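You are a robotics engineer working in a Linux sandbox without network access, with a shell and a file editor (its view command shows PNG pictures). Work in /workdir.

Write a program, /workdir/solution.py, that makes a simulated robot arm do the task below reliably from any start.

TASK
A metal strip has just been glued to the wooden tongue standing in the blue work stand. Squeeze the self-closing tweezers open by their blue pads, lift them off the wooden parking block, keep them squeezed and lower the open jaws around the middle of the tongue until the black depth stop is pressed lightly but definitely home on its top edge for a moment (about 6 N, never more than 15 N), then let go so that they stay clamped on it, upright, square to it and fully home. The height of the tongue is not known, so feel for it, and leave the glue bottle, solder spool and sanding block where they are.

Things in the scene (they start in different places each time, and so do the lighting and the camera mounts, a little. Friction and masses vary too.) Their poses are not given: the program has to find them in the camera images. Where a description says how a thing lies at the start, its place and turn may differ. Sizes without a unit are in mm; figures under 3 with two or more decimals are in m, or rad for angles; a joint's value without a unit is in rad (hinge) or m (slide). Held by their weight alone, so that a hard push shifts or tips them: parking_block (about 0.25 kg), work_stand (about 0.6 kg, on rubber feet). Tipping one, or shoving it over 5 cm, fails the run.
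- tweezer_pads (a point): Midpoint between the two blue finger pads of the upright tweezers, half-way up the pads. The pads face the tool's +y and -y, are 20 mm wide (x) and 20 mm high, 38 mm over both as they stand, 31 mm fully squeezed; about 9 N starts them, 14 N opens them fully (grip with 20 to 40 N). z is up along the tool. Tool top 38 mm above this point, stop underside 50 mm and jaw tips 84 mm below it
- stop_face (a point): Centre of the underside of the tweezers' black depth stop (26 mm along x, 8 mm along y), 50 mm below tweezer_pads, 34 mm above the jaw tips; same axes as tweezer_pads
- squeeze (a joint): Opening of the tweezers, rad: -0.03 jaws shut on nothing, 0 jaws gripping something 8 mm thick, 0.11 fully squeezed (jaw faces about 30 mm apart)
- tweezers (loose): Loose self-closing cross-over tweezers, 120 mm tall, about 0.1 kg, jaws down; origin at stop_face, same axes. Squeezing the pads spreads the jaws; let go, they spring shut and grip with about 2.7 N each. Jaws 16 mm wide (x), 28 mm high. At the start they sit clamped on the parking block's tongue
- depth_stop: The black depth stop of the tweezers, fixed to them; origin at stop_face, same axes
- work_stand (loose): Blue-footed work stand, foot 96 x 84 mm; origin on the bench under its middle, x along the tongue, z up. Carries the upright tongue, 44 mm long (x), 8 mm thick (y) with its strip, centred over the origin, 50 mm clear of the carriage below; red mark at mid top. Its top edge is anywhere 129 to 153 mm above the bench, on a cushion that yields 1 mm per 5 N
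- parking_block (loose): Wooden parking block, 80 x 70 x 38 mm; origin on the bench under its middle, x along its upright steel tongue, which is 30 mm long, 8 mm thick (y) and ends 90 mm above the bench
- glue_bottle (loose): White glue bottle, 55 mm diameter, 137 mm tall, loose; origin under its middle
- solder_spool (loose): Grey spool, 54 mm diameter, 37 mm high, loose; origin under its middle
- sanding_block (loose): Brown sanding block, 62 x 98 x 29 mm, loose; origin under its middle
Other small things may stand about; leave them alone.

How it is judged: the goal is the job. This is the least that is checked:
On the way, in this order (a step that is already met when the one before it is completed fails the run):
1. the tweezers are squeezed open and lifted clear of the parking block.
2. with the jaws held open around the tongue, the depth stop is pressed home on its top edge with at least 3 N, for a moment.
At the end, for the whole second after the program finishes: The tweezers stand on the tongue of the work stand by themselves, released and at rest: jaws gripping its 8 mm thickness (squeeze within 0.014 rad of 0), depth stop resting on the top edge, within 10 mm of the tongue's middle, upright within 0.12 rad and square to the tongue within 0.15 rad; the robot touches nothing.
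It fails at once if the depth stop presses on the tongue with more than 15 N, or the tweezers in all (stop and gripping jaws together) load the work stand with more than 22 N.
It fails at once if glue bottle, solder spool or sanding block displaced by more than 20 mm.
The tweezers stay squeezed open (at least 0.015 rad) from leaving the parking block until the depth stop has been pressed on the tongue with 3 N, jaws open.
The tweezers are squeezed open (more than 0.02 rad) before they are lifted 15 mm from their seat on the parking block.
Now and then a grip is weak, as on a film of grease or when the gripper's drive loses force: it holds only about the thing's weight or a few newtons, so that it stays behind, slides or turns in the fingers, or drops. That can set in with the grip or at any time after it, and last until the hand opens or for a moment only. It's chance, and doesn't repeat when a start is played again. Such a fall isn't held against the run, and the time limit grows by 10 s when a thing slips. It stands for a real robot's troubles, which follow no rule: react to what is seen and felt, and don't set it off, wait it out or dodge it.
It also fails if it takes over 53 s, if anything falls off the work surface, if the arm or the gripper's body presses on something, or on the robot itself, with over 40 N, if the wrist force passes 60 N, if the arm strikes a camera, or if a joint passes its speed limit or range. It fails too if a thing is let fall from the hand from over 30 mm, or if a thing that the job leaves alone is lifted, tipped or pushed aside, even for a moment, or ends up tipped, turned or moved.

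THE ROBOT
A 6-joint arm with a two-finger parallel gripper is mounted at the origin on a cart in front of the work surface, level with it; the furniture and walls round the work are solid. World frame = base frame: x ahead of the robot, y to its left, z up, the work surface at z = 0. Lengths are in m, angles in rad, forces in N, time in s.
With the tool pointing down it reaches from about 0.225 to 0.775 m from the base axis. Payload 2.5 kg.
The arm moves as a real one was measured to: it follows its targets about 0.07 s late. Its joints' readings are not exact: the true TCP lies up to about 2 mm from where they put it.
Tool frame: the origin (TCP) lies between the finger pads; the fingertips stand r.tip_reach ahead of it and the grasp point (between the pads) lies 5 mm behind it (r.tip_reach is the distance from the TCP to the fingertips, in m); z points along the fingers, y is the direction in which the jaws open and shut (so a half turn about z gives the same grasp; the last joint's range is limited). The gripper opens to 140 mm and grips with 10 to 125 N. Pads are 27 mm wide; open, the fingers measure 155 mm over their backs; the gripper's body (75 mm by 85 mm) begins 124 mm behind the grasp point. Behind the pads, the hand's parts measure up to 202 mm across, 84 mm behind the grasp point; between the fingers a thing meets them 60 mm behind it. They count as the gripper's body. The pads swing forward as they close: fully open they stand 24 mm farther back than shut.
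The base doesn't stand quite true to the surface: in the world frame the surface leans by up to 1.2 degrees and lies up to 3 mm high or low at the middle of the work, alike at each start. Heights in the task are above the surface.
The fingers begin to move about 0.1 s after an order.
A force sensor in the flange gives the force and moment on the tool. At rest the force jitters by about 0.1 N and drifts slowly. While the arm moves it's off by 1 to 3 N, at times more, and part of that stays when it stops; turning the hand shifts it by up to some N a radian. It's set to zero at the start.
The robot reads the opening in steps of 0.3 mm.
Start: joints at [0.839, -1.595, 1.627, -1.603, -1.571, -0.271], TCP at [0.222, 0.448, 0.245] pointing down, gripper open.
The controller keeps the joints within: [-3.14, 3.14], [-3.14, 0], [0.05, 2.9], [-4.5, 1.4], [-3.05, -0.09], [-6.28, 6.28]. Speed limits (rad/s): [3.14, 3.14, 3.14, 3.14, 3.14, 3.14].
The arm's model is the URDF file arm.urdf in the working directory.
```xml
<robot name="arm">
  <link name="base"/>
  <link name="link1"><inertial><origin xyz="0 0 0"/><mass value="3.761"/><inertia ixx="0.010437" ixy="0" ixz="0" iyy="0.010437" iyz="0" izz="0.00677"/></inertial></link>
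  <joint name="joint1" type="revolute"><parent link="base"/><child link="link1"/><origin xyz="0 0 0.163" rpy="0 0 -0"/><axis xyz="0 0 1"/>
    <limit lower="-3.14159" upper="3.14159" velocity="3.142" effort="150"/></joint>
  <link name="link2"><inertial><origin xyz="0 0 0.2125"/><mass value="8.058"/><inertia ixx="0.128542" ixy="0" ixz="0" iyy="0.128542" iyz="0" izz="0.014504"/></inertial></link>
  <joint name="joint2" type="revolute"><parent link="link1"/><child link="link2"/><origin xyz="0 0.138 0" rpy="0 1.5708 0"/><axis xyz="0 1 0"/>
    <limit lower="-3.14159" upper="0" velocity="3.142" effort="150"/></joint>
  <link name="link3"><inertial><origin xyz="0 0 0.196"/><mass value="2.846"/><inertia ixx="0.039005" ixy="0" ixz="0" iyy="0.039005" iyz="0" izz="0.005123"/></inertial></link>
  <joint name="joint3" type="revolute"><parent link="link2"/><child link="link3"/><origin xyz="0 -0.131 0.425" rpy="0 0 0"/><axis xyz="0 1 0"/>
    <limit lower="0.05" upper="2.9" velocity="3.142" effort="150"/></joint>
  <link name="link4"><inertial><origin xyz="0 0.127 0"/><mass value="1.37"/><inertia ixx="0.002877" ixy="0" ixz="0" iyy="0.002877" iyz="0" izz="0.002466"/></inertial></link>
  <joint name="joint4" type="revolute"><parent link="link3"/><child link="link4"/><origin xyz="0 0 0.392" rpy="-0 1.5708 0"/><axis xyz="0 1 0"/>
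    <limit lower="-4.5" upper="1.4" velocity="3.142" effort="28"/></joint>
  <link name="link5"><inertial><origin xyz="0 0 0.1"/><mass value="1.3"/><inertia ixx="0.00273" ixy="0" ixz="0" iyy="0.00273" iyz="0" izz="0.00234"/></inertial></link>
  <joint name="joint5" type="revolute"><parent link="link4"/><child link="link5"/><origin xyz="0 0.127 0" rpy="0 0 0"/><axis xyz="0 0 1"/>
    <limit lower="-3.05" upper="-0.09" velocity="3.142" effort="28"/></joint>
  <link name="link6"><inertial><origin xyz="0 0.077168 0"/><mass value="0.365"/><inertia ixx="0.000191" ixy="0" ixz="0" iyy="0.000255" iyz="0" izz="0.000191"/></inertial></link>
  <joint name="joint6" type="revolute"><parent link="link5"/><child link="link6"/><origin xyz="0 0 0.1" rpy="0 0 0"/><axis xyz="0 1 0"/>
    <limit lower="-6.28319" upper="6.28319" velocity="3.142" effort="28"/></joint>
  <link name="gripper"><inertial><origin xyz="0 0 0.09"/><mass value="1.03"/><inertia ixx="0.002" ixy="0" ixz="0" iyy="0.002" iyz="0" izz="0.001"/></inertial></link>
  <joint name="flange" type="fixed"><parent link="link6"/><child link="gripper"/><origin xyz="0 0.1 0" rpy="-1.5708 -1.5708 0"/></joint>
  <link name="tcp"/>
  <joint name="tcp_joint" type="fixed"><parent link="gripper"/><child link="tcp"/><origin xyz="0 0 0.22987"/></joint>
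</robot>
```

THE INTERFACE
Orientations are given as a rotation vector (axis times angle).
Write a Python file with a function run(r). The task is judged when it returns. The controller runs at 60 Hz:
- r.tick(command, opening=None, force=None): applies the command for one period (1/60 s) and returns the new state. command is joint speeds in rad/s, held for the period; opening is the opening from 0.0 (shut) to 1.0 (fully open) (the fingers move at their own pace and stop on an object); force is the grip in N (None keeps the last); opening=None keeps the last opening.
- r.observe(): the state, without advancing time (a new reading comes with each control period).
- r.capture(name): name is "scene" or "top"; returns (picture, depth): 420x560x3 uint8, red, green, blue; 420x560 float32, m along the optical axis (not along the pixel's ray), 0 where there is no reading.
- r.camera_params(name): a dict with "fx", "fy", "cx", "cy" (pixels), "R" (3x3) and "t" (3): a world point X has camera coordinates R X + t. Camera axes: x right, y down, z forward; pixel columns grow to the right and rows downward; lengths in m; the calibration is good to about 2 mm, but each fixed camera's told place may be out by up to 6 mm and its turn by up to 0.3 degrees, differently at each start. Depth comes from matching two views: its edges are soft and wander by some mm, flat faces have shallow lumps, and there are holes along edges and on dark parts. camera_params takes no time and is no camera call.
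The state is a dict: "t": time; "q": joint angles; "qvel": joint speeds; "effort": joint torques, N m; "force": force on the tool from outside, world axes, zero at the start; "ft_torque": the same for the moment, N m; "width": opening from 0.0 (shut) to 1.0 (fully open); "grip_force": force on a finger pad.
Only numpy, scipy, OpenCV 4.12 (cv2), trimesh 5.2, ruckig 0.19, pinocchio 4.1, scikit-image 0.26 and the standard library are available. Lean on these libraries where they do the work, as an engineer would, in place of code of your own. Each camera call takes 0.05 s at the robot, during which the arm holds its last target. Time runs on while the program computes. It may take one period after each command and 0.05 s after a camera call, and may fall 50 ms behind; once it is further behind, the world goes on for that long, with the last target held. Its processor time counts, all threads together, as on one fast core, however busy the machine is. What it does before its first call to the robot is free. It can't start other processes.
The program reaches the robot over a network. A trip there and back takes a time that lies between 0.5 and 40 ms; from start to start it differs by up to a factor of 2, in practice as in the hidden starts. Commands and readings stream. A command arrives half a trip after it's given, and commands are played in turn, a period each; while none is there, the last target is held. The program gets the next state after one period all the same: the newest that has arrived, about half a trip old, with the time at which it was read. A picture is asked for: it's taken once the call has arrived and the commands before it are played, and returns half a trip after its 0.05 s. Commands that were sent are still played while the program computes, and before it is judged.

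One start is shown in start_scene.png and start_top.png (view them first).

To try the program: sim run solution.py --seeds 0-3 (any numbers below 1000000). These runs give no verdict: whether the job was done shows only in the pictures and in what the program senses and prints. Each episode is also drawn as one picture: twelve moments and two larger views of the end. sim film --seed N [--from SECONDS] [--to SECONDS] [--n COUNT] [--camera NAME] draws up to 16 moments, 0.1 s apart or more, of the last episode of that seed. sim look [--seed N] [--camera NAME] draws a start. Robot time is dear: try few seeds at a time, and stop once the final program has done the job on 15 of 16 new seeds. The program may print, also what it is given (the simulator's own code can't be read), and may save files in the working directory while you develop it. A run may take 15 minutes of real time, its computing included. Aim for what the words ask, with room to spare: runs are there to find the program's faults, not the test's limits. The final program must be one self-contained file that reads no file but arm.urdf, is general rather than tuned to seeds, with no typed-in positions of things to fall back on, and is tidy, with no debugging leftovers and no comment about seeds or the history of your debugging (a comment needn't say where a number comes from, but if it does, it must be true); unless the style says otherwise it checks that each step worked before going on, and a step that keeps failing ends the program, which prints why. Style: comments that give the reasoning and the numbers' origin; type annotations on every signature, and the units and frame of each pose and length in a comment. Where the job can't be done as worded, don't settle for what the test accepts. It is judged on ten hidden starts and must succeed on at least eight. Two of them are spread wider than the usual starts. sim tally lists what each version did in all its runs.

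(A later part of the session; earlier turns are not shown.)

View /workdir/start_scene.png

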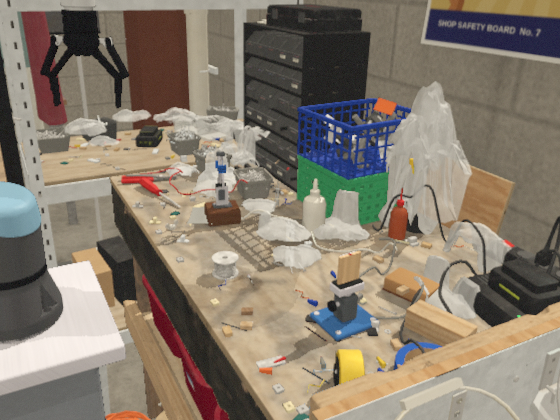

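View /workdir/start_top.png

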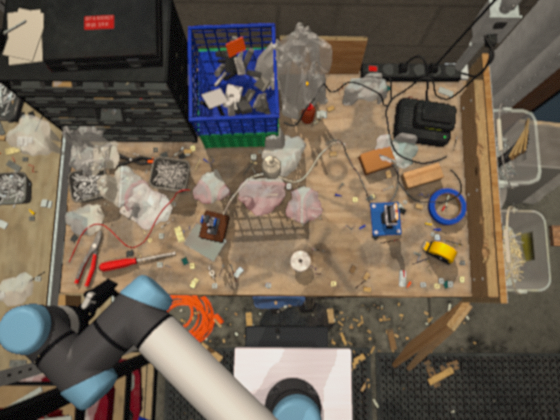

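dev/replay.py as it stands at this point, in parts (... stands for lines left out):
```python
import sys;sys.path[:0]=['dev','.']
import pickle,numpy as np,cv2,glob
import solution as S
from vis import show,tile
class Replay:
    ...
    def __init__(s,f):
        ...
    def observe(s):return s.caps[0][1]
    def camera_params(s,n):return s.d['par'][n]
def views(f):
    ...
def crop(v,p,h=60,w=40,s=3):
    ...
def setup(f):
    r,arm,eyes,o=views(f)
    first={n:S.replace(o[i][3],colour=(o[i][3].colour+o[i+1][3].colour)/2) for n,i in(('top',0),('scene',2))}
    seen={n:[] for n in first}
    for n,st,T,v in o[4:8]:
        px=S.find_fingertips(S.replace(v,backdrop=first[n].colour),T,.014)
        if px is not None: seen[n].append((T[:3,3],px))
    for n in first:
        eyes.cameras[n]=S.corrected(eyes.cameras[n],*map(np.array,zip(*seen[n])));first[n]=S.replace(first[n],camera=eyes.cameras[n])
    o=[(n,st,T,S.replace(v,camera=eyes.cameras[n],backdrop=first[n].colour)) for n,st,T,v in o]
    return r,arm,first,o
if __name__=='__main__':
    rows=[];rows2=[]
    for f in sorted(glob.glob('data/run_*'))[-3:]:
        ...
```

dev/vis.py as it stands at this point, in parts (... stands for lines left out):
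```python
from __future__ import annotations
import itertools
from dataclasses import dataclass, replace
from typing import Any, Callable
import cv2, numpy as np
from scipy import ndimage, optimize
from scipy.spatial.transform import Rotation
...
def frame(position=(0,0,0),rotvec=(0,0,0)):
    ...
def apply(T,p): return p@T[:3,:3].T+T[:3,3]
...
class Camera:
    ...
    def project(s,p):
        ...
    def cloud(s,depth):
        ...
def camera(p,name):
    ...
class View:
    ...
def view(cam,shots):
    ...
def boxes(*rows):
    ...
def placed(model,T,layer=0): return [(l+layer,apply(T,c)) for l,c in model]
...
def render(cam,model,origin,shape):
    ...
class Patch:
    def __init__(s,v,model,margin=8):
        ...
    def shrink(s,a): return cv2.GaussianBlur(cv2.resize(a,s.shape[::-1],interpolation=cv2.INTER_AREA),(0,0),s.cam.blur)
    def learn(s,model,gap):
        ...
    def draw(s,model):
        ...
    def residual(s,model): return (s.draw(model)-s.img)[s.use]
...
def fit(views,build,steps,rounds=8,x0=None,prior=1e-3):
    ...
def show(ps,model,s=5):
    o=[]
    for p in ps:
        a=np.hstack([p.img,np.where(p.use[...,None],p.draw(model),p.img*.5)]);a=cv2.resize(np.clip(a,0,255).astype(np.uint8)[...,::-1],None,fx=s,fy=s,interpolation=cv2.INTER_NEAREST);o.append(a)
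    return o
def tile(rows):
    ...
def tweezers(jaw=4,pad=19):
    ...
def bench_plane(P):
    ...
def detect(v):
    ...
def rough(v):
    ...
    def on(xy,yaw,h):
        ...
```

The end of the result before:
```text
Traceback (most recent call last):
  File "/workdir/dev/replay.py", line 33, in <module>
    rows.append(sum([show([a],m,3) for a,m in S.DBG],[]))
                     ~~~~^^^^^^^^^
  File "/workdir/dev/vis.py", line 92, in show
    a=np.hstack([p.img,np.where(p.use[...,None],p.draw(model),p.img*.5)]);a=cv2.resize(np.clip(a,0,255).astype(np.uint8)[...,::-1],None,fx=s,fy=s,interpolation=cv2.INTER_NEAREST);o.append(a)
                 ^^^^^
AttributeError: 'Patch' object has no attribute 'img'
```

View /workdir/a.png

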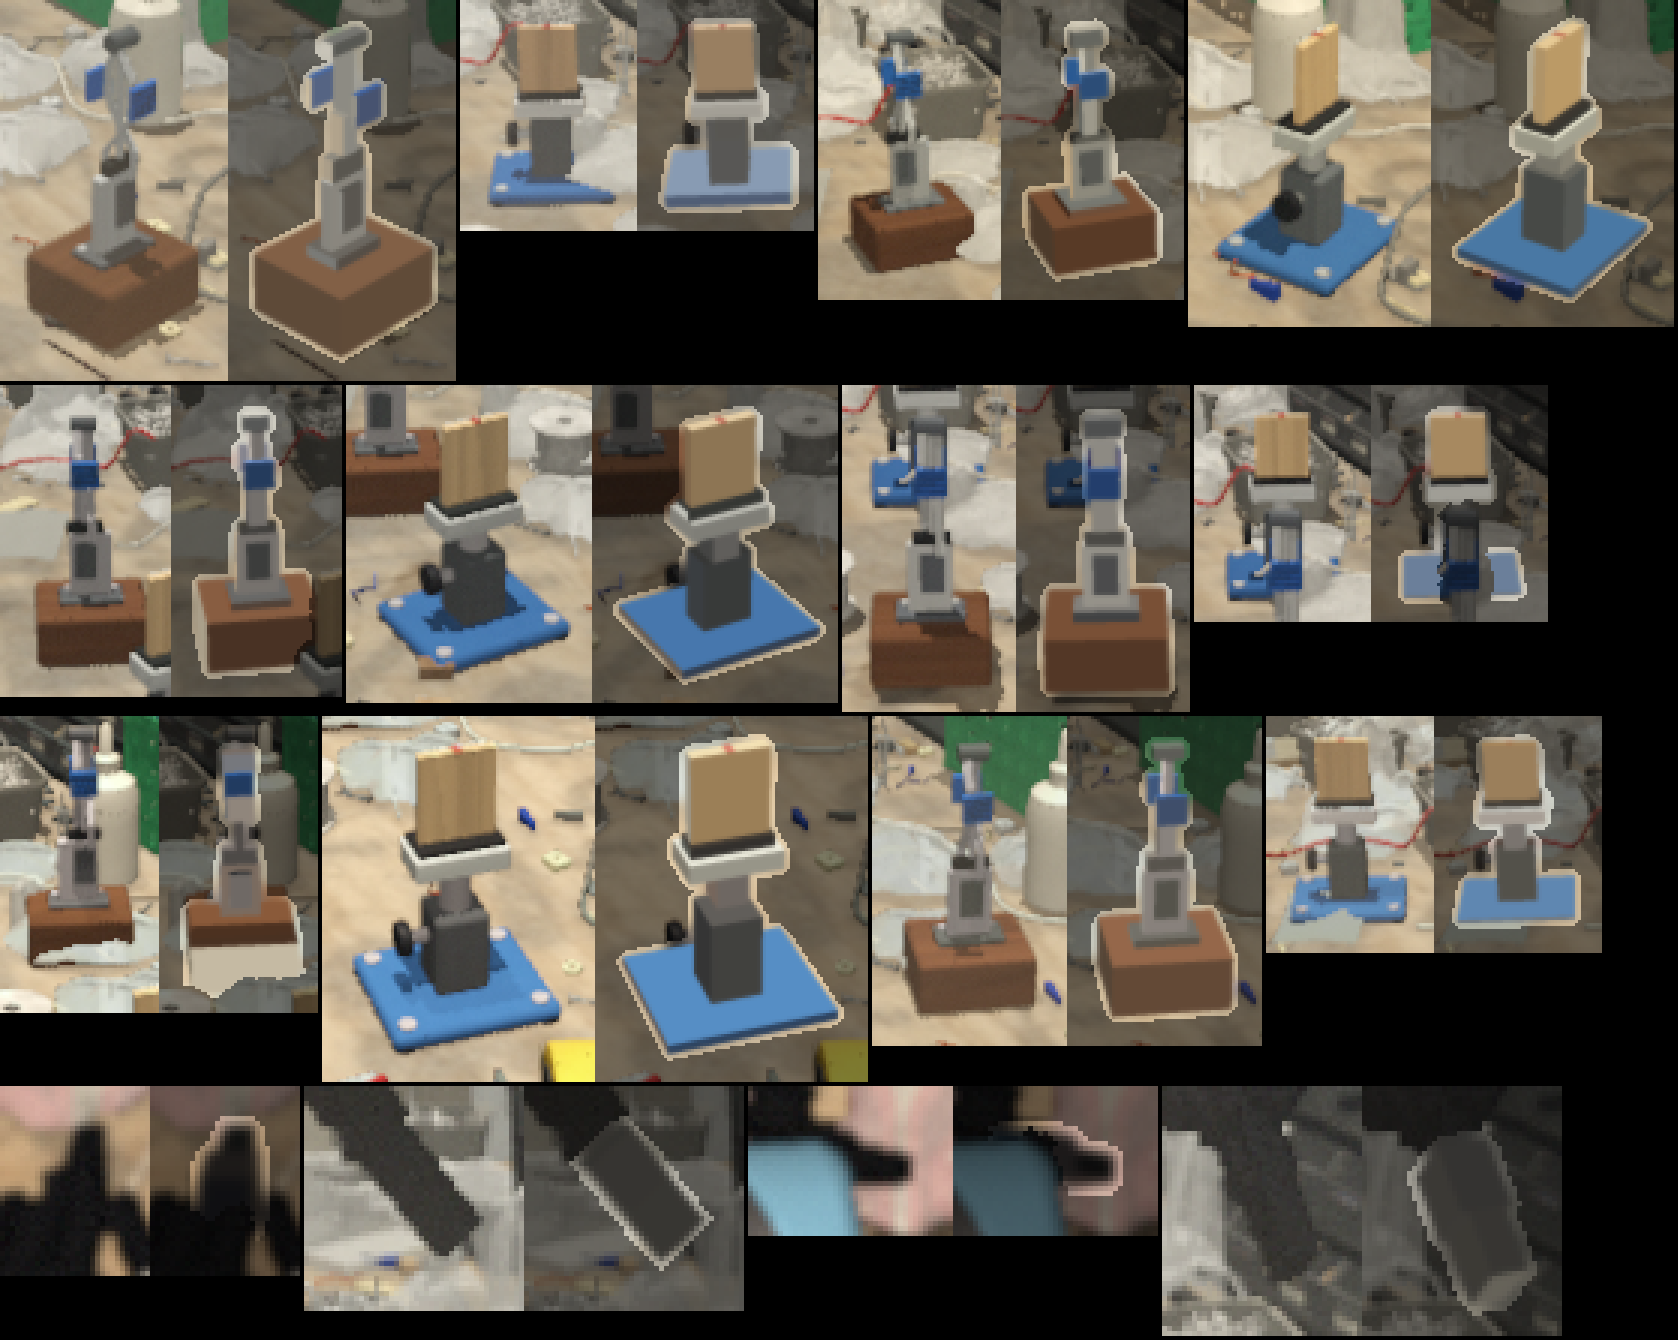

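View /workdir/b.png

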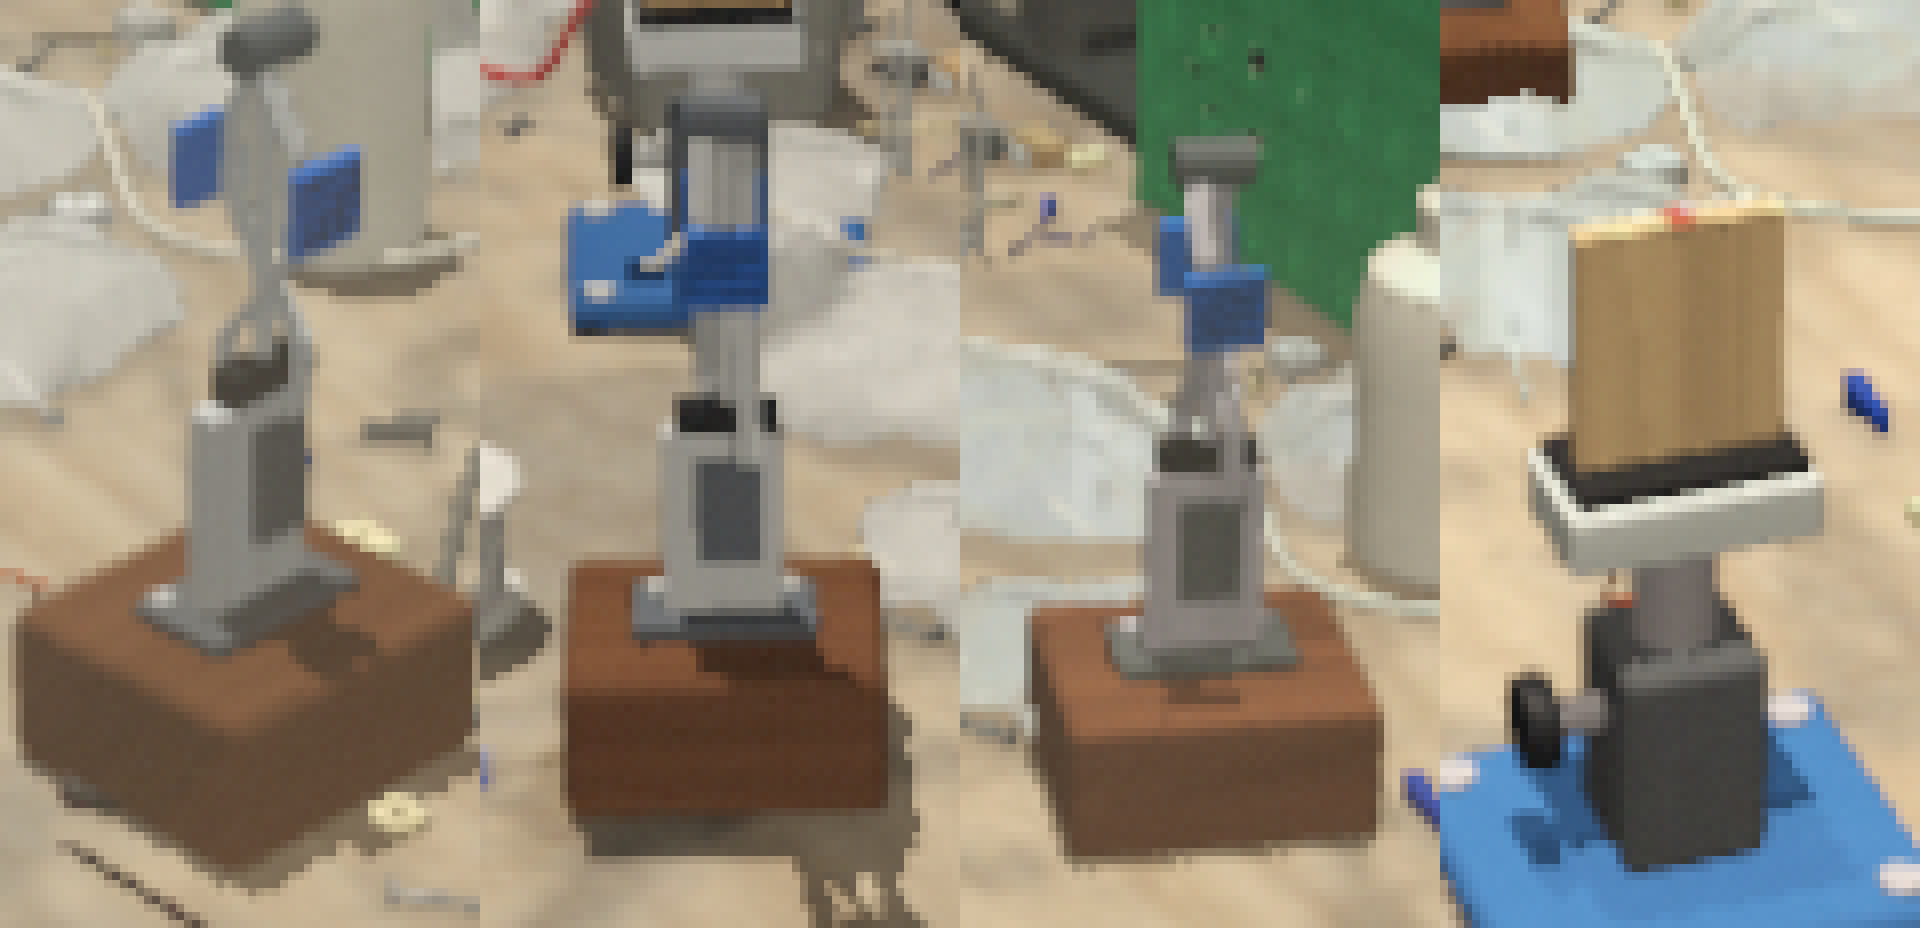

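```bash
cd /workdir; sed -i 's/p\.img,np.where(p.use\[...,None\],p.draw(model),p.img\*.5)/p.picture,np.where(p.used[...,None],p.draw(model),p.picture*.5)/' dev/vis.py; python3 dev/replay.py; python3 - <<'E'
import sys;sys.path[:0]=['dev','.']
from replay import *
f=sorted(glob.glob('data/run_*'))[-1]
r=Replay(f);arm=S.Arm(r)
for _,s,o in r.ticks[::6]:
    if s['t']>6: print(round(s['t'],2),(arm._pose_at(s['q'])[:3,3]*1e3).round(1),s['force'].round(1),s['ft_torque'].round(2),round(o*140,1),round(s['width']*140,1),round(s['grip_force'],1))
E
```

View /workdir/a.png

View /workdir/b.png

```text
6.08 [ 499.4 -235.7  182.8] [ 6.3 -3.5 -1.2] [-0.15 -0.22 -0.05] 65.0 65.1 0.0
6.18 [ 499.3 -235.6  170.8] [ 6.5 -4.7  0.3] [-0.18 -0.25 -0.07] 65.0 65.1 0.0
6.28 [ 499.3 -235.6  158.8] [ 5.5 -4.3 -0.4] [-0.16 -0.22 -0.08] 65.0 65.1 0.0
6.38 [ 499.2 -235.5  146.8] [ 6.4 -4.9  0.2] [-0.17 -0.23 -0.08] 65.0 65.1 0.0
6.48 [ 499.1 -235.4  135.7] [ 5.9 -4.7 -0.6] [-0.16 -0.23 -0.06] 65.0 65.1 0.0
6.58 [ 499.  -235.4  130.4] [ 6.2 -4.3 -0.7] [-0.15 -0.23 -0.06] 65.0 65.1 0.0
6.68 [ 499.1 -235.4  130. ] [ 6.5 -4.3 -0.2] [-0.15 -0.21 -0.07] 65.0 65.1 0.0
6.86 [ 499.2 -235.5  130.1] [ 5.6 -4.1 -0.3] [-0.15 -0.21 -0.06] 65.0 65.1 0.0
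6.96 [ 499.2 -235.5  130.1] [ 6.  -4.  -0.4] [-0.16 -0.22 -0.05] 55.3 65.1 0.0
7.06 [ 499.2 -235.5  130.1] [ 6.2 -4.  -0.4] [-0.17 -0.22 -0.04] 45.6 58.1 0.0
7.16 [ 499.2 -235.5  130.1] [ 6.1 -3.9 -0.2] [-0.16 -0.22 -0.05] 42.0 48.4 0.0
7.26 [ 499.2 -235.5  130.1] [ 5.8 -4.1 -0.2] [-0.16 -0.23 -0.05] 39.1 43.1 0.0
7.36 [ 499.2 -235.5  130.1] [ 6.2 -4.1 -0.4] [-0.16 -0.22 -0.07] 36.2 40.1 0.0
7.46 [ 499.2 -235.4  130.2] [ 6.1 -3.4 -0.7] [-0.   -0.24 -0.05] 33.2 37.4 10.5
7.56 [ 499.1 -235.4  130.1] [ 6.6 -4.1 -1.5] [-0.15 -0.22 -0.07] 30.3 34.7 15.2
7.66 [ 499.1 -235.4  130. ] [ 6.5 -3.6 -1.6] [-0.15 -0.21 -0.06] 27.3 31.7 18.1
7.76 [ 499.1 -235.4  130. ] [ 6.6 -3.7 -1.7] [-0.14 -0.22 -0.08] 24.4 30.4 34.5
7.86 [ 499.1 -235.4  130. ] [ 6.3 -4.  -1.6] [-0.15 -0.24 -0.05] 21.5 30.4 34.5
7.96 [ 499.1 -235.4  130. ] [ 6.4 -4.  -1.5] [-0.14 -0.23 -0.06] 20.0 30.4 34.5
8.06 [ 499.1 -235.4  130. ] [ 6.7 -3.9 -1.8] [-0.15 -0.22 -0.06] 20.0 30.4 34.5
8.16 [ 499.1 -235.4  130. ] [ 6.6 -3.9 -1.5] [-0.16 -0.23 -0.07] 20.0 30.4 34.5
8.26 [ 499.1 -235.4  130. ] [ 7.  -3.8 -1.3] [-0.14 -0.22 -0.06] 20.0 30.4 34.5
8.44 [ 499.1 -235.4  130. ] [ 6.2 -3.6 -1.5] [-0.15 -0.23 -0.05] 20.0 30.4 34.5
8.54 [ 499.  -235.4  130.5] [ 6.7 -3.6 -2.2] [-0.14 -0.24 -0.08] 20.0 30.4 34.5
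8.64 [ 499.  -235.4  134.7] [ 5.9 -4.9 -1.8] [-0.16 -0.21 -0.06] 20.0 30.4 34.5
8.74 [ 499.1 -235.5  140.8] [ 6.7 -4.4 -1.6] [-0.17 -0.23 -0.07] 20.0 30.4 34.5
8.84 [ 499.2 -235.5  146.9] [ 6.1 -4.2 -1.7] [-0.15 -0.22 -0.07] 20.0 30.4 34.5
8.94 [ 499.2 -235.5  152.9] [ 5.6 -5.1 -1.8] [-0.19 -0.19 -0.04] 20.0 30.4 34.5
9.04 [ 499.2 -235.5  158.9] [ 5.7 -5.  -1.7] [-0.2  -0.21 -0.06] 20.0 30.4 34.5
9.14 [ 499.2 -235.6  164.9] [ 6.6 -4.3 -1.4] [-0.17 -0.23 -0.06] 20.0 30.4 34.5
9.24 [ 499.3 -235.6  170.8] [ 6.  -4.4 -1.3] [-0.17 -0.21 -0.06] 20.0 30.4 34.5
9.34 [ 499.4 -235.7  174.8] [ 7.1 -4.2 -0.9] [-0.17 -0.26 -0.07] 20.0 30.4 34.5
9.44 [ 499.3 -235.6  175.2] [ 6.4 -4.2 -1.7] [-0.17 -0.24 -0.07] 20.0 30.4 34.5
9.54 [ 499.1 -235.5  178.4] [ 6.7 -4.8 -3.9] [-0.2  -0.21 -0.07] 20.0 30.4 34.5
9.64 [ 499.1 -235.5  190.7] [ 7.4 -6.  -2.4] [-0.2  -0.24 -0.07] 20.0 30.4 34.5
9.74 [ 499.4 -235.7  209.9] [ 6.  -4.3 -1.8] [-0.17 -0.24 -0.05] 20.0 30.4 34.5
9.84 [ 499.5 -235.9  230. ] [ 6.5 -4.4 -0.5] [-0.16 -0.23 -0.08] 20.0 30.4 34.5
9.94 [ 499.7 -236.   246.8] [ 6.3 -4.3 -0.6] [-0.19 -0.23 -0.06] 20.0 30.4 34.5
10.04 [ 499.8 -236.1  254.4] [ 5.5 -4.  -0.9] [-0.17 -0.21 -0.05] 20.0 30.4 34.5
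10.14 [ 499.6 -236.   255.2] [ 6.1 -3.6 -1.5] [-0.14 -0.21 -0.05] 20.0 30.4 34.5
10.24 [ 499.6 -235.9  255.1] [ 6.5 -4.2 -1.4] [-0.16 -0.22 -0.08] 20.0 30.4 34.5
10.43 [ 499.6 -235.8  255. ] [ 6.8 -4.5 -1.5] [-0.2  -0.23 -0.07] 20.0 30.4 34.5
10.53 [ 499.7 -233.5  255. ] [ 5.9 -6.2 -1.5] [-0.39 -0.18 -0.06] 20.0 30.4 34.5
10.62 [ 500.1 -222.5  254.8] [ 6.9 -7.4 -0.9] [-0.47 -0.2  -0.08] 20.0 30.4 34.5
10.72 [ 501.2 -200.1  254.8] [ 7.  -6.9 -1.2] [-0.35 -0.24 -0.07] 20.0 30.4 34.5
10.82 [ 502.5 -171.   255. ] [ 6.5 -7.3 -1.5] [-0.22 -0.24 -0.07] 20.0 30.4 34.5
10.93 [ 503.8 -140.9  255. ] [ 6.8 -7.6 -2.4] [-0.25 -0.23 -0.08] 20.0 30.4 34.5
11.03 [ 505.2 -110.9  255.1] [ 7.5 -7.9 -0.8] [-0.27 -0.25 -0.08] 20.0 30.4 34.5
11.12 [506.5 -80.9 255.1] [ 7.  -8.1 -1.2] [-0.28 -0.25 -0.08] 20.0 30.4 34.5
11.22 [507.9 -51.  255.1] [ 7.7 -8.1 -1.3] [-0.3  -0.27 -0.1 ] 20.0 30.4 34.5
11.32 [509.2 -21.  255.1] [ 5.9 -9.8 -2.2] [-0.36 -0.23 -0.11] 20.0 30.4 34.5
11.43 [510.5   9.  255.1] [  8.1 -10.9  -3.4] [-0.34 -0.26 -0.12] 20.0 30.4 34.5
11.53 [511.8  38.9 255. ] [  7.3 -10.1  -2. ] [-0.33 -0.27 -0.11] 20.0 30.4 34.5
11.62 [513.1  68.7 255.1] [  6.9 -10.8  -0.8] [-0.31 -0.26 -0.12] 20.0 30.4 34.5
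11.72 [514.2  94.7 255.1] [  7.9 -10.3  -0.7] [-0.15 -0.28 -0.12] 20.0 30.4 34.5
11.82 [514.9 110.8 255.1] [  7.3 -10.1  -1.1] [-0.13 -0.26 -0.11] 20.0 30.4 34.5
11.93 [515.1 116.  255. ] [  8.  -11.1  -1.3] [-0.3  -0.28 -0.14] 20.0 30.4 34.5
12.03 [515.1 116.3 255. ] [  8. -12.  -2.] [-0.41 -0.28 -0.14] 20.0 30.4 34.5
12.12 [515.2 116.2 255. ] [  8.3 -11.9  -1.6] [-0.4  -0.29 -0.13] 20.0 30.4 34.5
12.3 [515.2 116.2 255. ] [  8.  -11.5  -2. ] [-0.4  -0.28 -0.12] 20.0 30.4 34.5
12.4 [515.2 116.2 254.9] [  7.8 -11.5  -1.4] [-0.41 -0.26 -0.14] 20.0 30.4 34.5
12.5 [515.2 116.2 253.4] [  8.8 -11.4  -1.3] [-0.4  -0.29 -0.14] 20.0 30.4 34.5
12.6 [515.2 116.2 251.4] [  8.6 -11.1  -1.2] [-0.4  -0.29 -0.12] 20.0 30.4 34.5
12.7 [515.1 116.2 249.4] [  7.9 -11.3  -1.5] [-0.38 -0.28 -0.13] 20.0 30.4 34.5
12.8 [515.1 116.2 247.4] [  8.1 -10.6  -1.3] [-0.37 -0.3  -0.14] 20.0 30.4 34.5
12.9 [515.1 116.2 245.4] [  7.8 -11.4  -1.1] [-0.4  -0.27 -0.12] 20.0 30.4 34.5
13.0 [515.1 116.2 243.4] [  8.1 -11.9  -1.1] [-0.41 -0.29 -0.15] 20.0 30.4 34.5
13.1 [515.1 116.3 241.4] [  8.  -11.2  -1.5] [-0.4  -0.28 -0.11] 20.0 30.4 34.5
13.2 [515.1 116.3 239.4] [  7.6 -11.5  -0.7] [-0.4  -0.26 -0.16] 20.0 30.4 34.5
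13.3 [515.1 116.3 237.4] [  7.3 -12.6  -2. ] [-0.43 -0.25 -0.14] 20.0 30.4 34.5
13.4 [515.1 116.3 235.4] [  6.4 -11.6  -1.1] [-0.4  -0.22 -0.14] 20.0 30.4 34.5
13.5 [515.1 116.3 233.4] [  6.6 -11.1  -1.1] [-0.39 -0.23 -0.11] 20.0 30.4 34.5
13.6 [515.1 116.3 231.4] [  7.1 -11.7  -1.1] [-0.39 -0.26 -0.13] 20.0 30.4 34.5
13.7 [515.1 116.3 229.4] [  7.5 -11.9  -1.5] [-0.41 -0.26 -0.13] 20.0 30.4 34.5
13.8 [515.1 116.3 227.4] [  7.6 -11.8  -1.1] [-0.39 -0.28 -0.14] 20.0 30.4 34.5
13.9 [515.1 116.3 225.3] [  6.8 -11.   -0.7] [-0.39 -0.24 -0.09] 20.0 30.4 34.5
14.0 [515.1 116.3 223.4] [  7.2 -10.7  -0.7] [-0.36 -0.25 -0.12] 20.0 30.4 34.5
14.1 [515.  116.3 221.4] [  6.8 -11.   -0.5] [-0.39 -0.24 -0.12] 20.0 30.4 34.5
14.2 [515.  116.3 219.4] [  7.3 -11.3  -1.2] [-0.39 -0.24 -0.12] 20.0 30.4 34.5
14.3 [515.  116.3 217.4] [  7.1 -11.2  -1.1] [-0.4  -0.23 -0.11] 20.0 30.4 34.5
14.4 [515.  116.4 215.4] [  7.7 -12.2  -1.3] [-0.42 -0.26 -0.13] 20.0 30.4 34.5
14.5 [515.  116.4 213.4] [  7.4 -11.4  -0.9] [-0.41 -0.27 -0.12] 20.0 30.4 34.5
14.6 [515.  116.4 211.4] [  7.4 -11.6  -1.3] [-0.42 -0.25 -0.13] 20.0 30.4 34.5
14.7 [515.  116.4 209.4] [  7.5 -11.7  -1.6] [-0.39 -0.26 -0.12] 20.0 30.4 34.5
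14.8 [515.  116.4 207.4] [  7.4 -11.8  -1.5] [-0.42 -0.27 -0.12] 20.0 30.4 34.5
14.9 [515.  116.4 205.4] [  7.4 -12.   -1.3] [-0.41 -0.27 -0.14] 20.0 30.4 34.5
15.0 [515.  116.4 203.4] [  7.1 -11.6  -1.6] [-0.39 -0.25 -0.13] 20.0 30.4 34.5
15.1 [515.  116.4 201.4] [  7.3 -11.2  -0.7] [-0.41 -0.25 -0.12] 20.0 30.4 34.5
15.2 [515.  116.4 199.4] [  6.9 -12.2  -0.7] [-0.41 -0.26 -0.12] 20.0 30.4 34.5
15.3 [514.9 116.4 198. ] [  7.5 -12.1  -1.4] [-0.41 -0.25 -0.13] 20.0 30.4 34.5
15.4 [515.  116.4 198. ] [  7.3 -12.   -1.2] [-0.43 -0.26 -0.13] 20.0 30.4 34.5
15.5 [515.  116.4 198. ] [  7.5 -12.3  -1.3] [-0.41 -0.24 -0.13] 20.0 30.4 34.5
15.6 [515.  116.4 198. ] [  7.1 -12.6  -0.9] [-0.43 -0.25 -0.12] 20.0 30.4 34.5
15.78 [515.  116.4 198. ] [  7.1 -12.   -1.5] [-0.42 -0.25 -0.12] 20.0 30.4 34.5
15.88 [515.  116.4 197.8] [  7.1 -12.   -0.7] [-0.41 -0.26 -0.13] 20.0 30.4 34.5
15.97 [515.  116.4 197.2] [  7.  -11.   -1.2] [-0.39 -0.25 -0.11] 20.0 30.4 34.5
16.07 [515.  116.4 196.6] [  7.2 -11.4  -0.9] [-0.39 -0.27 -0.13] 20.0 30.4 34.5
16.18 [515.  116.4 196. ] [  7.1 -11.4  -1.2] [-0.39 -0.27 -0.13] 20.0 30.4 34.5
16.27 [515.  116.4 195.4] [  7.2 -11.4  -0.8] [-0.39 -0.26 -0.12] 20.0 30.4 34.5
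16.38 [515.  116.4 194.8] [  6.5 -11.8  -1.2] [-0.38 -0.25 -0.12] 20.0 30.4 34.5
16.48 [515.  116.4 194.2] [  7.3 -11.   -1.2] [-0.39 -0.26 -0.12] 20.0 30.4 34.5
16.57 [515.  116.4 193.6] [  7.4 -11.3  -1.4] [-0.39 -0.27 -0.14] 20.0 30.4 34.5
16.68 [514.9 116.4 193. ] [  7.3 -11.1  -1.3] [-0.38 -0.27 -0.12] 20.0 30.4 34.5
16.77 [514.9 116.4 192.4] [  7.3 -11.1  -1.6] [-0.39 -0.25 -0.11] 20.0 30.4 34.5
16.88 [514.9 116.4 191.8] [  7.6 -11.1  -1.5] [-0.39 -0.27 -0.13] 20.0 30.4 34.5
16.98 [514.9 116.4 191.2] [  7.3 -11.8  -1.6] [-0.4  -0.25 -0.13] 20.0 30.4 34.5
17.07 [514.9 116.4 190.6] [  7.5 -11.1  -1.1] [-0.41 -0.28 -0.13] 20.0 30.4 34.5
17.18 [514.9 116.4 190. ] [  7.5 -11.4  -1.2] [-0.4  -0.25 -0.13] 20.0 30.4 34.5
17.27 [514.9 116.4 189.4] [  7.7 -11.6  -1.5] [-0.41 -0.27 -0.14] 20.0 30.4 34.5
17.38 [514.9 116.5 188.8] [  7.6 -12.1  -1.5] [-0.44 -0.26 -0.13] 20.0 30.4 34.5
17.48 [514.9 116.5 188.2] [  7.2 -12.   -1.7] [-0.44 -0.25 -0.14] 20.0 30.4 34.5
17.57 [514.9 116.5 187.6] [  6.8 -12.5  -2.2] [-0.44 -0.24 -0.12] 20.0 30.4 34.5
17.68 [514.9 116.5 187. ] [  6.7 -12.5  -2.4] [-0.45 -0.23 -0.12] 20.0 30.4 34.5
17.77 [514.9 116.5 186.4] [  6.9 -11.6  -2. ] [-0.41 -0.22 -0.13] 20.0 30.4 34.5
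17.88 [514.9 116.5 185.8] [  6.8 -11.5  -2.3] [-0.41 -0.22 -0.11] 20.0 30.4 34.5
17.98 [514.9 116.5 185.2] [  6.9 -11.4  -1.4] [-0.4  -0.24 -0.13] 20.0 30.4 34.5
18.07 [514.9 116.5 184.6] [  7.7 -11.3  -1.1] [-0.41 -0.27 -0.14] 20.0 30.4 34.5
18.18 [514.9 116.5 184. ] [  7.9 -11.3  -1.8] [-0.41 -0.25 -0.14] 20.0 30.4 34.5
18.27 [514.9 116.5 183.4] [  7.3 -11.6  -1.8] [-0.41 -0.25 -0.13] 20.0 30.4 34.5
18.38 [514.9 116.5 182.8] [  7.3 -11.8  -1.3] [-0.42 -0.27 -0.12] 20.0 30.4 34.5
18.48 [514.9 116.5 182.2] [  7.8 -12.1  -1.1] [-0.42 -0.26 -0.14] 20.0 30.4 34.5
18.57 [514.9 116.5 181.6] [  7.6 -12.   -0.5] [-0.45 -0.28 -0.12] 20.0 30.4 34.5
18.68 [514.9 116.5 181. ] [  7.7 -11.6  -1.1] [-0.42 -0.24 -0.13] 20.0 30.4 34.5
18.77 [514.9 116.5 180.4] [  7.1 -11.7  -1.5] [-0.41 -0.26 -0.14] 20.0 30.4 34.5
18.88 [514.9 116.5 179.8] [  7.4 -12.   -1.6] [-0.41 -0.27 -0.14] 20.0 30.4 34.5
18.98 [514.9 116.5 179.2] [  7.3 -12.4  -1.6] [-0.42 -0.26 -0.15] 20.0 30.4 34.5
19.07 [514.9 116.5 178.6] [  8.  -12.7  -1.5] [-0.43 -0.29 -0.14] 20.0 30.4 34.5
19.18 [514.9 116.5 178. ] [  7.7 -11.3  -1.4] [-0.42 -0.27 -0.12] 20.0 30.4 34.5
19.27 [514.9 116.5 177.4] [  7.6 -11.4  -1.4] [-0.4  -0.28 -0.14] 20.0 30.4 34.5
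19.38 [514.9 116.5 176.8] [  7.  -11.7  -2.1] [-0.41 -0.25 -0.12] 20.0 30.4 34.5
19.48 [514.9 116.5 176.2] [  7.5 -11.6  -2. ] [-0.4  -0.25 -0.13] 20.0 30.4 34.5
19.57 [514.9 116.5 175.6] [  8.2 -11.1  -1.3] [-0.4  -0.3  -0.12] 20.0 30.4 34.5
19.68 [514.9 116.5 175. ] [  7.7 -11.2  -1.3] [-0.38 -0.28 -0.11] 20.0 30.4 34.5
19.77 [514.9 116.5 174.4] [  7.5 -11.2  -0.9] [-0.38 -0.27 -0.14] 20.0 30.4 34.5
19.88 [514.9 116.5 173.8] [  7.2 -11.4  -1.1] [-0.4  -0.27 -0.13] 20.0 30.4 34.5
19.98 [514.9 116.5 173.2] [  7.6 -11.6  -1. ] [-0.38 -0.27 -0.12] 20.0 30.4 34.5
20.07 [514.9 116.5 172.6] [  7.8 -10.7  -0.9] [-0.36 -0.27 -0.14] 20.0 30.4 34.5
20.18 [514.9 116.5 172. ] [  8.1 -10.9  -0.5] [-0.38 -0.27 -0.12] 20.0 30.4 34.5
20.27 [514.9 116.5 171.4] [  7.5 -11.5  -1.3] [-0.4  -0.26 -0.12] 20.0 30.4 34.5
20.38 [514.9 116.5 170.8] [  7.5 -11.9  -1.2] [-0.41 -0.27 -0.14] 20.0 30.4 34.5
20.48 [514.9 116.5 170.2] [  8.2 -11.6  -1.2] [-0.4  -0.28 -0.13] 20.0 30.4 34.5
20.57 [514.9 116.5 169.7] [  8.1 -11.7   0.9] [-0.44 -0.19 -0.13] 20.0 30.4 34.6
20.68 [515.  116.5 169.3] [  7.7 -11.7   2.4] [-0.46 -0.09 -0.12] 20.0 30.4 34.6
20.77 [515.  116.5 169.1] [  7.4 -11.7   3.1] [-0.45 -0.04 -0.14] 20.0 30.4 34.6
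20.88 [515.  116.5 169.2] [  7.5 -11.9   3.3] [-0.46 -0.04 -0.12] 20.0 30.4 34.6
20.98 [515.  116.5 169.2] [  7.4 -11.6   3. ] [-0.48 -0.02 -0.14] 20.0 30.4 34.6
21.07 [515.1 116.5 169. ] [  7.5 -11.6   3.7] [-0.48 -0.   -0.13] 20.0 30.4 34.7
21.18 [515.1 116.5 168.9] [  6.9 -11.7   4.5] [-0.49  0.02 -0.12] 20.0 30.4 34.7
21.27 [515.1 116.5 168.9] [  7.3 -11.5   4.5] [-0.46  0.03 -0.13] 20.0 30.4 34.7
21.38 [515.1 116.5 168.9] [  7.1 -11.8   4.8] [-0.48  0.02 -0.13] 20.0 30.4 34.7
21.48 [515.1 116.5 168.9] [  7.  -11.5   4.7] [-0.5   0.05 -0.13] 20.0 30.4 34.7
21.57 [515.1 116.5 168.8] [  7.3 -11.5   4.7] [-0.49  0.06 -0.12] 20.0 30.4 34.7
21.68 [515.1 116.5 168.8] [  7.  -11.9   4.3] [-0.5   0.05 -0.12] 20.0 30.4 34.7
21.77 [515.1 116.5 168.8] [  7.  -11.8   4.5] [-0.49  0.05 -0.13] 20.0 30.4 34.7
21.88 [515.1 116.5 168.8] [  6.9 -12.    4.2] [-0.51  0.06 -0.12] 20.0 30.4 34.7
21.98 [515.1 116.5 168.8] [  7.1 -11.6   5.1] [-0.52  0.07 -0.14] 20.0 30.4 34.7
22.07 [515.1 116.5 168.8] [  6.8 -11.7   4.7] [-0.5   0.06 -0.13] 20.0 30.4 34.7
22.25 [515.1 116.5 168.8] [  6.8 -11.8   4.6] [-0.49  0.06 -0.12] 23.3 30.4 34.7
22.35 [515.1 116.5 168.8] [  6.9 -11.2   4.8] [-0.48  0.07 -0.14] 30.3 30.4 34.7
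22.45 [515.1 116.5 168.8] [  7.  -11.6   4.9] [-0.49  0.07 -0.13] 32.3 30.4 34.7
22.55 [515.1 116.5 168.8] [  7.  -11.7   4.3] [-0.48 -0.01 -0.14] 34.2 31.7 15.8
22.65 [515.2 116.5 168.8] [  6.8 -12.    6.5] [-0.52  0.08 -0.11] 36.2 33.7 13.2
22.75 [515.2 116.5 169. ] [  6.9 -11.7   7.6] [-0.54  0.18 -0.12] 38.1 35.7 10.4
22.85 [515.3 116.5 169.1] [  6.5 -11.1   9.3] [-0.46  0.31 -0.14] 40.1 37.7 7.0
22.95 [514.9 116.5 168.5] [  7.8 -11.4  -0.3] [-0.4  -0.27 -0.13] 42.0 39.4 0.0
23.05 [514.9 116.5 168.4] [  7.7 -11.8   0.2] [-0.43 -0.27 -0.13] 44.0 41.4 0.0
23.15 [514.9 116.5 168.4] [  8.  -11.8  -0.3] [-0.42 -0.27 -0.14] 52.1 43.4 0.0
23.25 [514.9 116.5 168.4] [  8.  -11.8  -0.1] [-0.43 -0.26 -0.14] 61.9 49.1 0.0
23.35 [514.9 116.5 168.4] [  8.  -11.7  -0.1] [-0.42 -0.27 -0.15] 70.0 58.8 0.0
23.45 [514.9 116.5 168.4] [  7.7 -11.9  -0.1] [-0.41 -0.27 -0.14] 70.0 68.8 0.0
23.55 [514.9 116.5 168.4] [  7.9 -11.8   0.2] [-0.4  -0.26 -0.14] 70.0 70.1 0.0
23.65 [514.9 116.5 168.4] [  7.8 -12.3  -0. ] [-0.42 -0.29 -0.13] 70.0 70.1 0.0
23.75 [514.9 116.5 168.5] [  7.3 -11.5  -0.7] [-0.4  -0.27 -0.14] 70.0 70.1 0.0
23.85 [514.7 116.5 171.7] [  8.1 -11.3  -2.1] [-0.4  -0.26 -0.12] 70.0 70.1 0.0
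23.95 [514.7 116.4 184.1] [  8.  -11.6  -2.3] [-0.4  -0.25 -0.12] 70.0 70.1 0.0
24.05 [515.  116.4 203.3] [  7.1 -10.9  -2. ] [-0.43 -0.25 -0.14] 70.0 70.1 0.0
24.15 [515.2 116.3 223.5] [  7.4 -11.    0.1] [-0.4  -0.27 -0.12] 70.0 70.1 0.0
24.25 [515.2 116.2 243.4] [  8.2 -10.8   0.2] [-0.39 -0.26 -0.11] 70.0 70.1 0.0
24.35 [515.4 116.2 261.2] [  8.2 -11.7   1. ] [-0.4  -0.29 -0.13] 70.0 70.1 0.0
24.45 [515.6 116.1 270.4] [  6.5 -12.1   0.4] [-0.42 -0.22 -0.11] 70.0 70.1 0.0
24.55 [515.4 116.1 271.8] [  7.1 -11.   -0.9] [-0.38 -0.23 -0.12] 70.0 70.1 0.0
24.65 [513.6 116.1 271.5] [  7.3 -11.   -0.1] [-0.4  -0.37 -0.12] 70.0 70.1 0.0
24.75 [504.3 116.  271.4] [  8.2 -11.4  -1.1] [-0.4  -0.47 -0.14] 70.0 70.1 0.0
24.85 [484.1 116.1 271.4] [  8.6 -11.9  -0.9] [-0.42 -0.37 -0.12] 70.0 70.1 0.0
24.95 [458.1 116.1 271.6] [  7.4 -11.7  -0.8] [-0.41 -0.22 -0.13] 70.0 70.1 0.0
25.05 [434.3 116.2 271.8] [  6.2 -11.4  -0.5] [-0.38 -0.07 -0.12] 70.0 70.1 0.0
25.15 [419.8 116.2 271.9] [  6.1 -11.6  -0.8] [-0.39 -0.04 -0.14] 70.0 70.1 0.0
25.25 [415.5 116.2 272. ] [  7.  -12.2  -0.5] [-0.42 -0.18 -0.13] 70.0 70.1 0.0
25.35 [415.2 116.2 271.8] [  6.9 -11.6  -0.6] [-0.41 -0.25 -0.13] 70.0 70.1 0.0
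```

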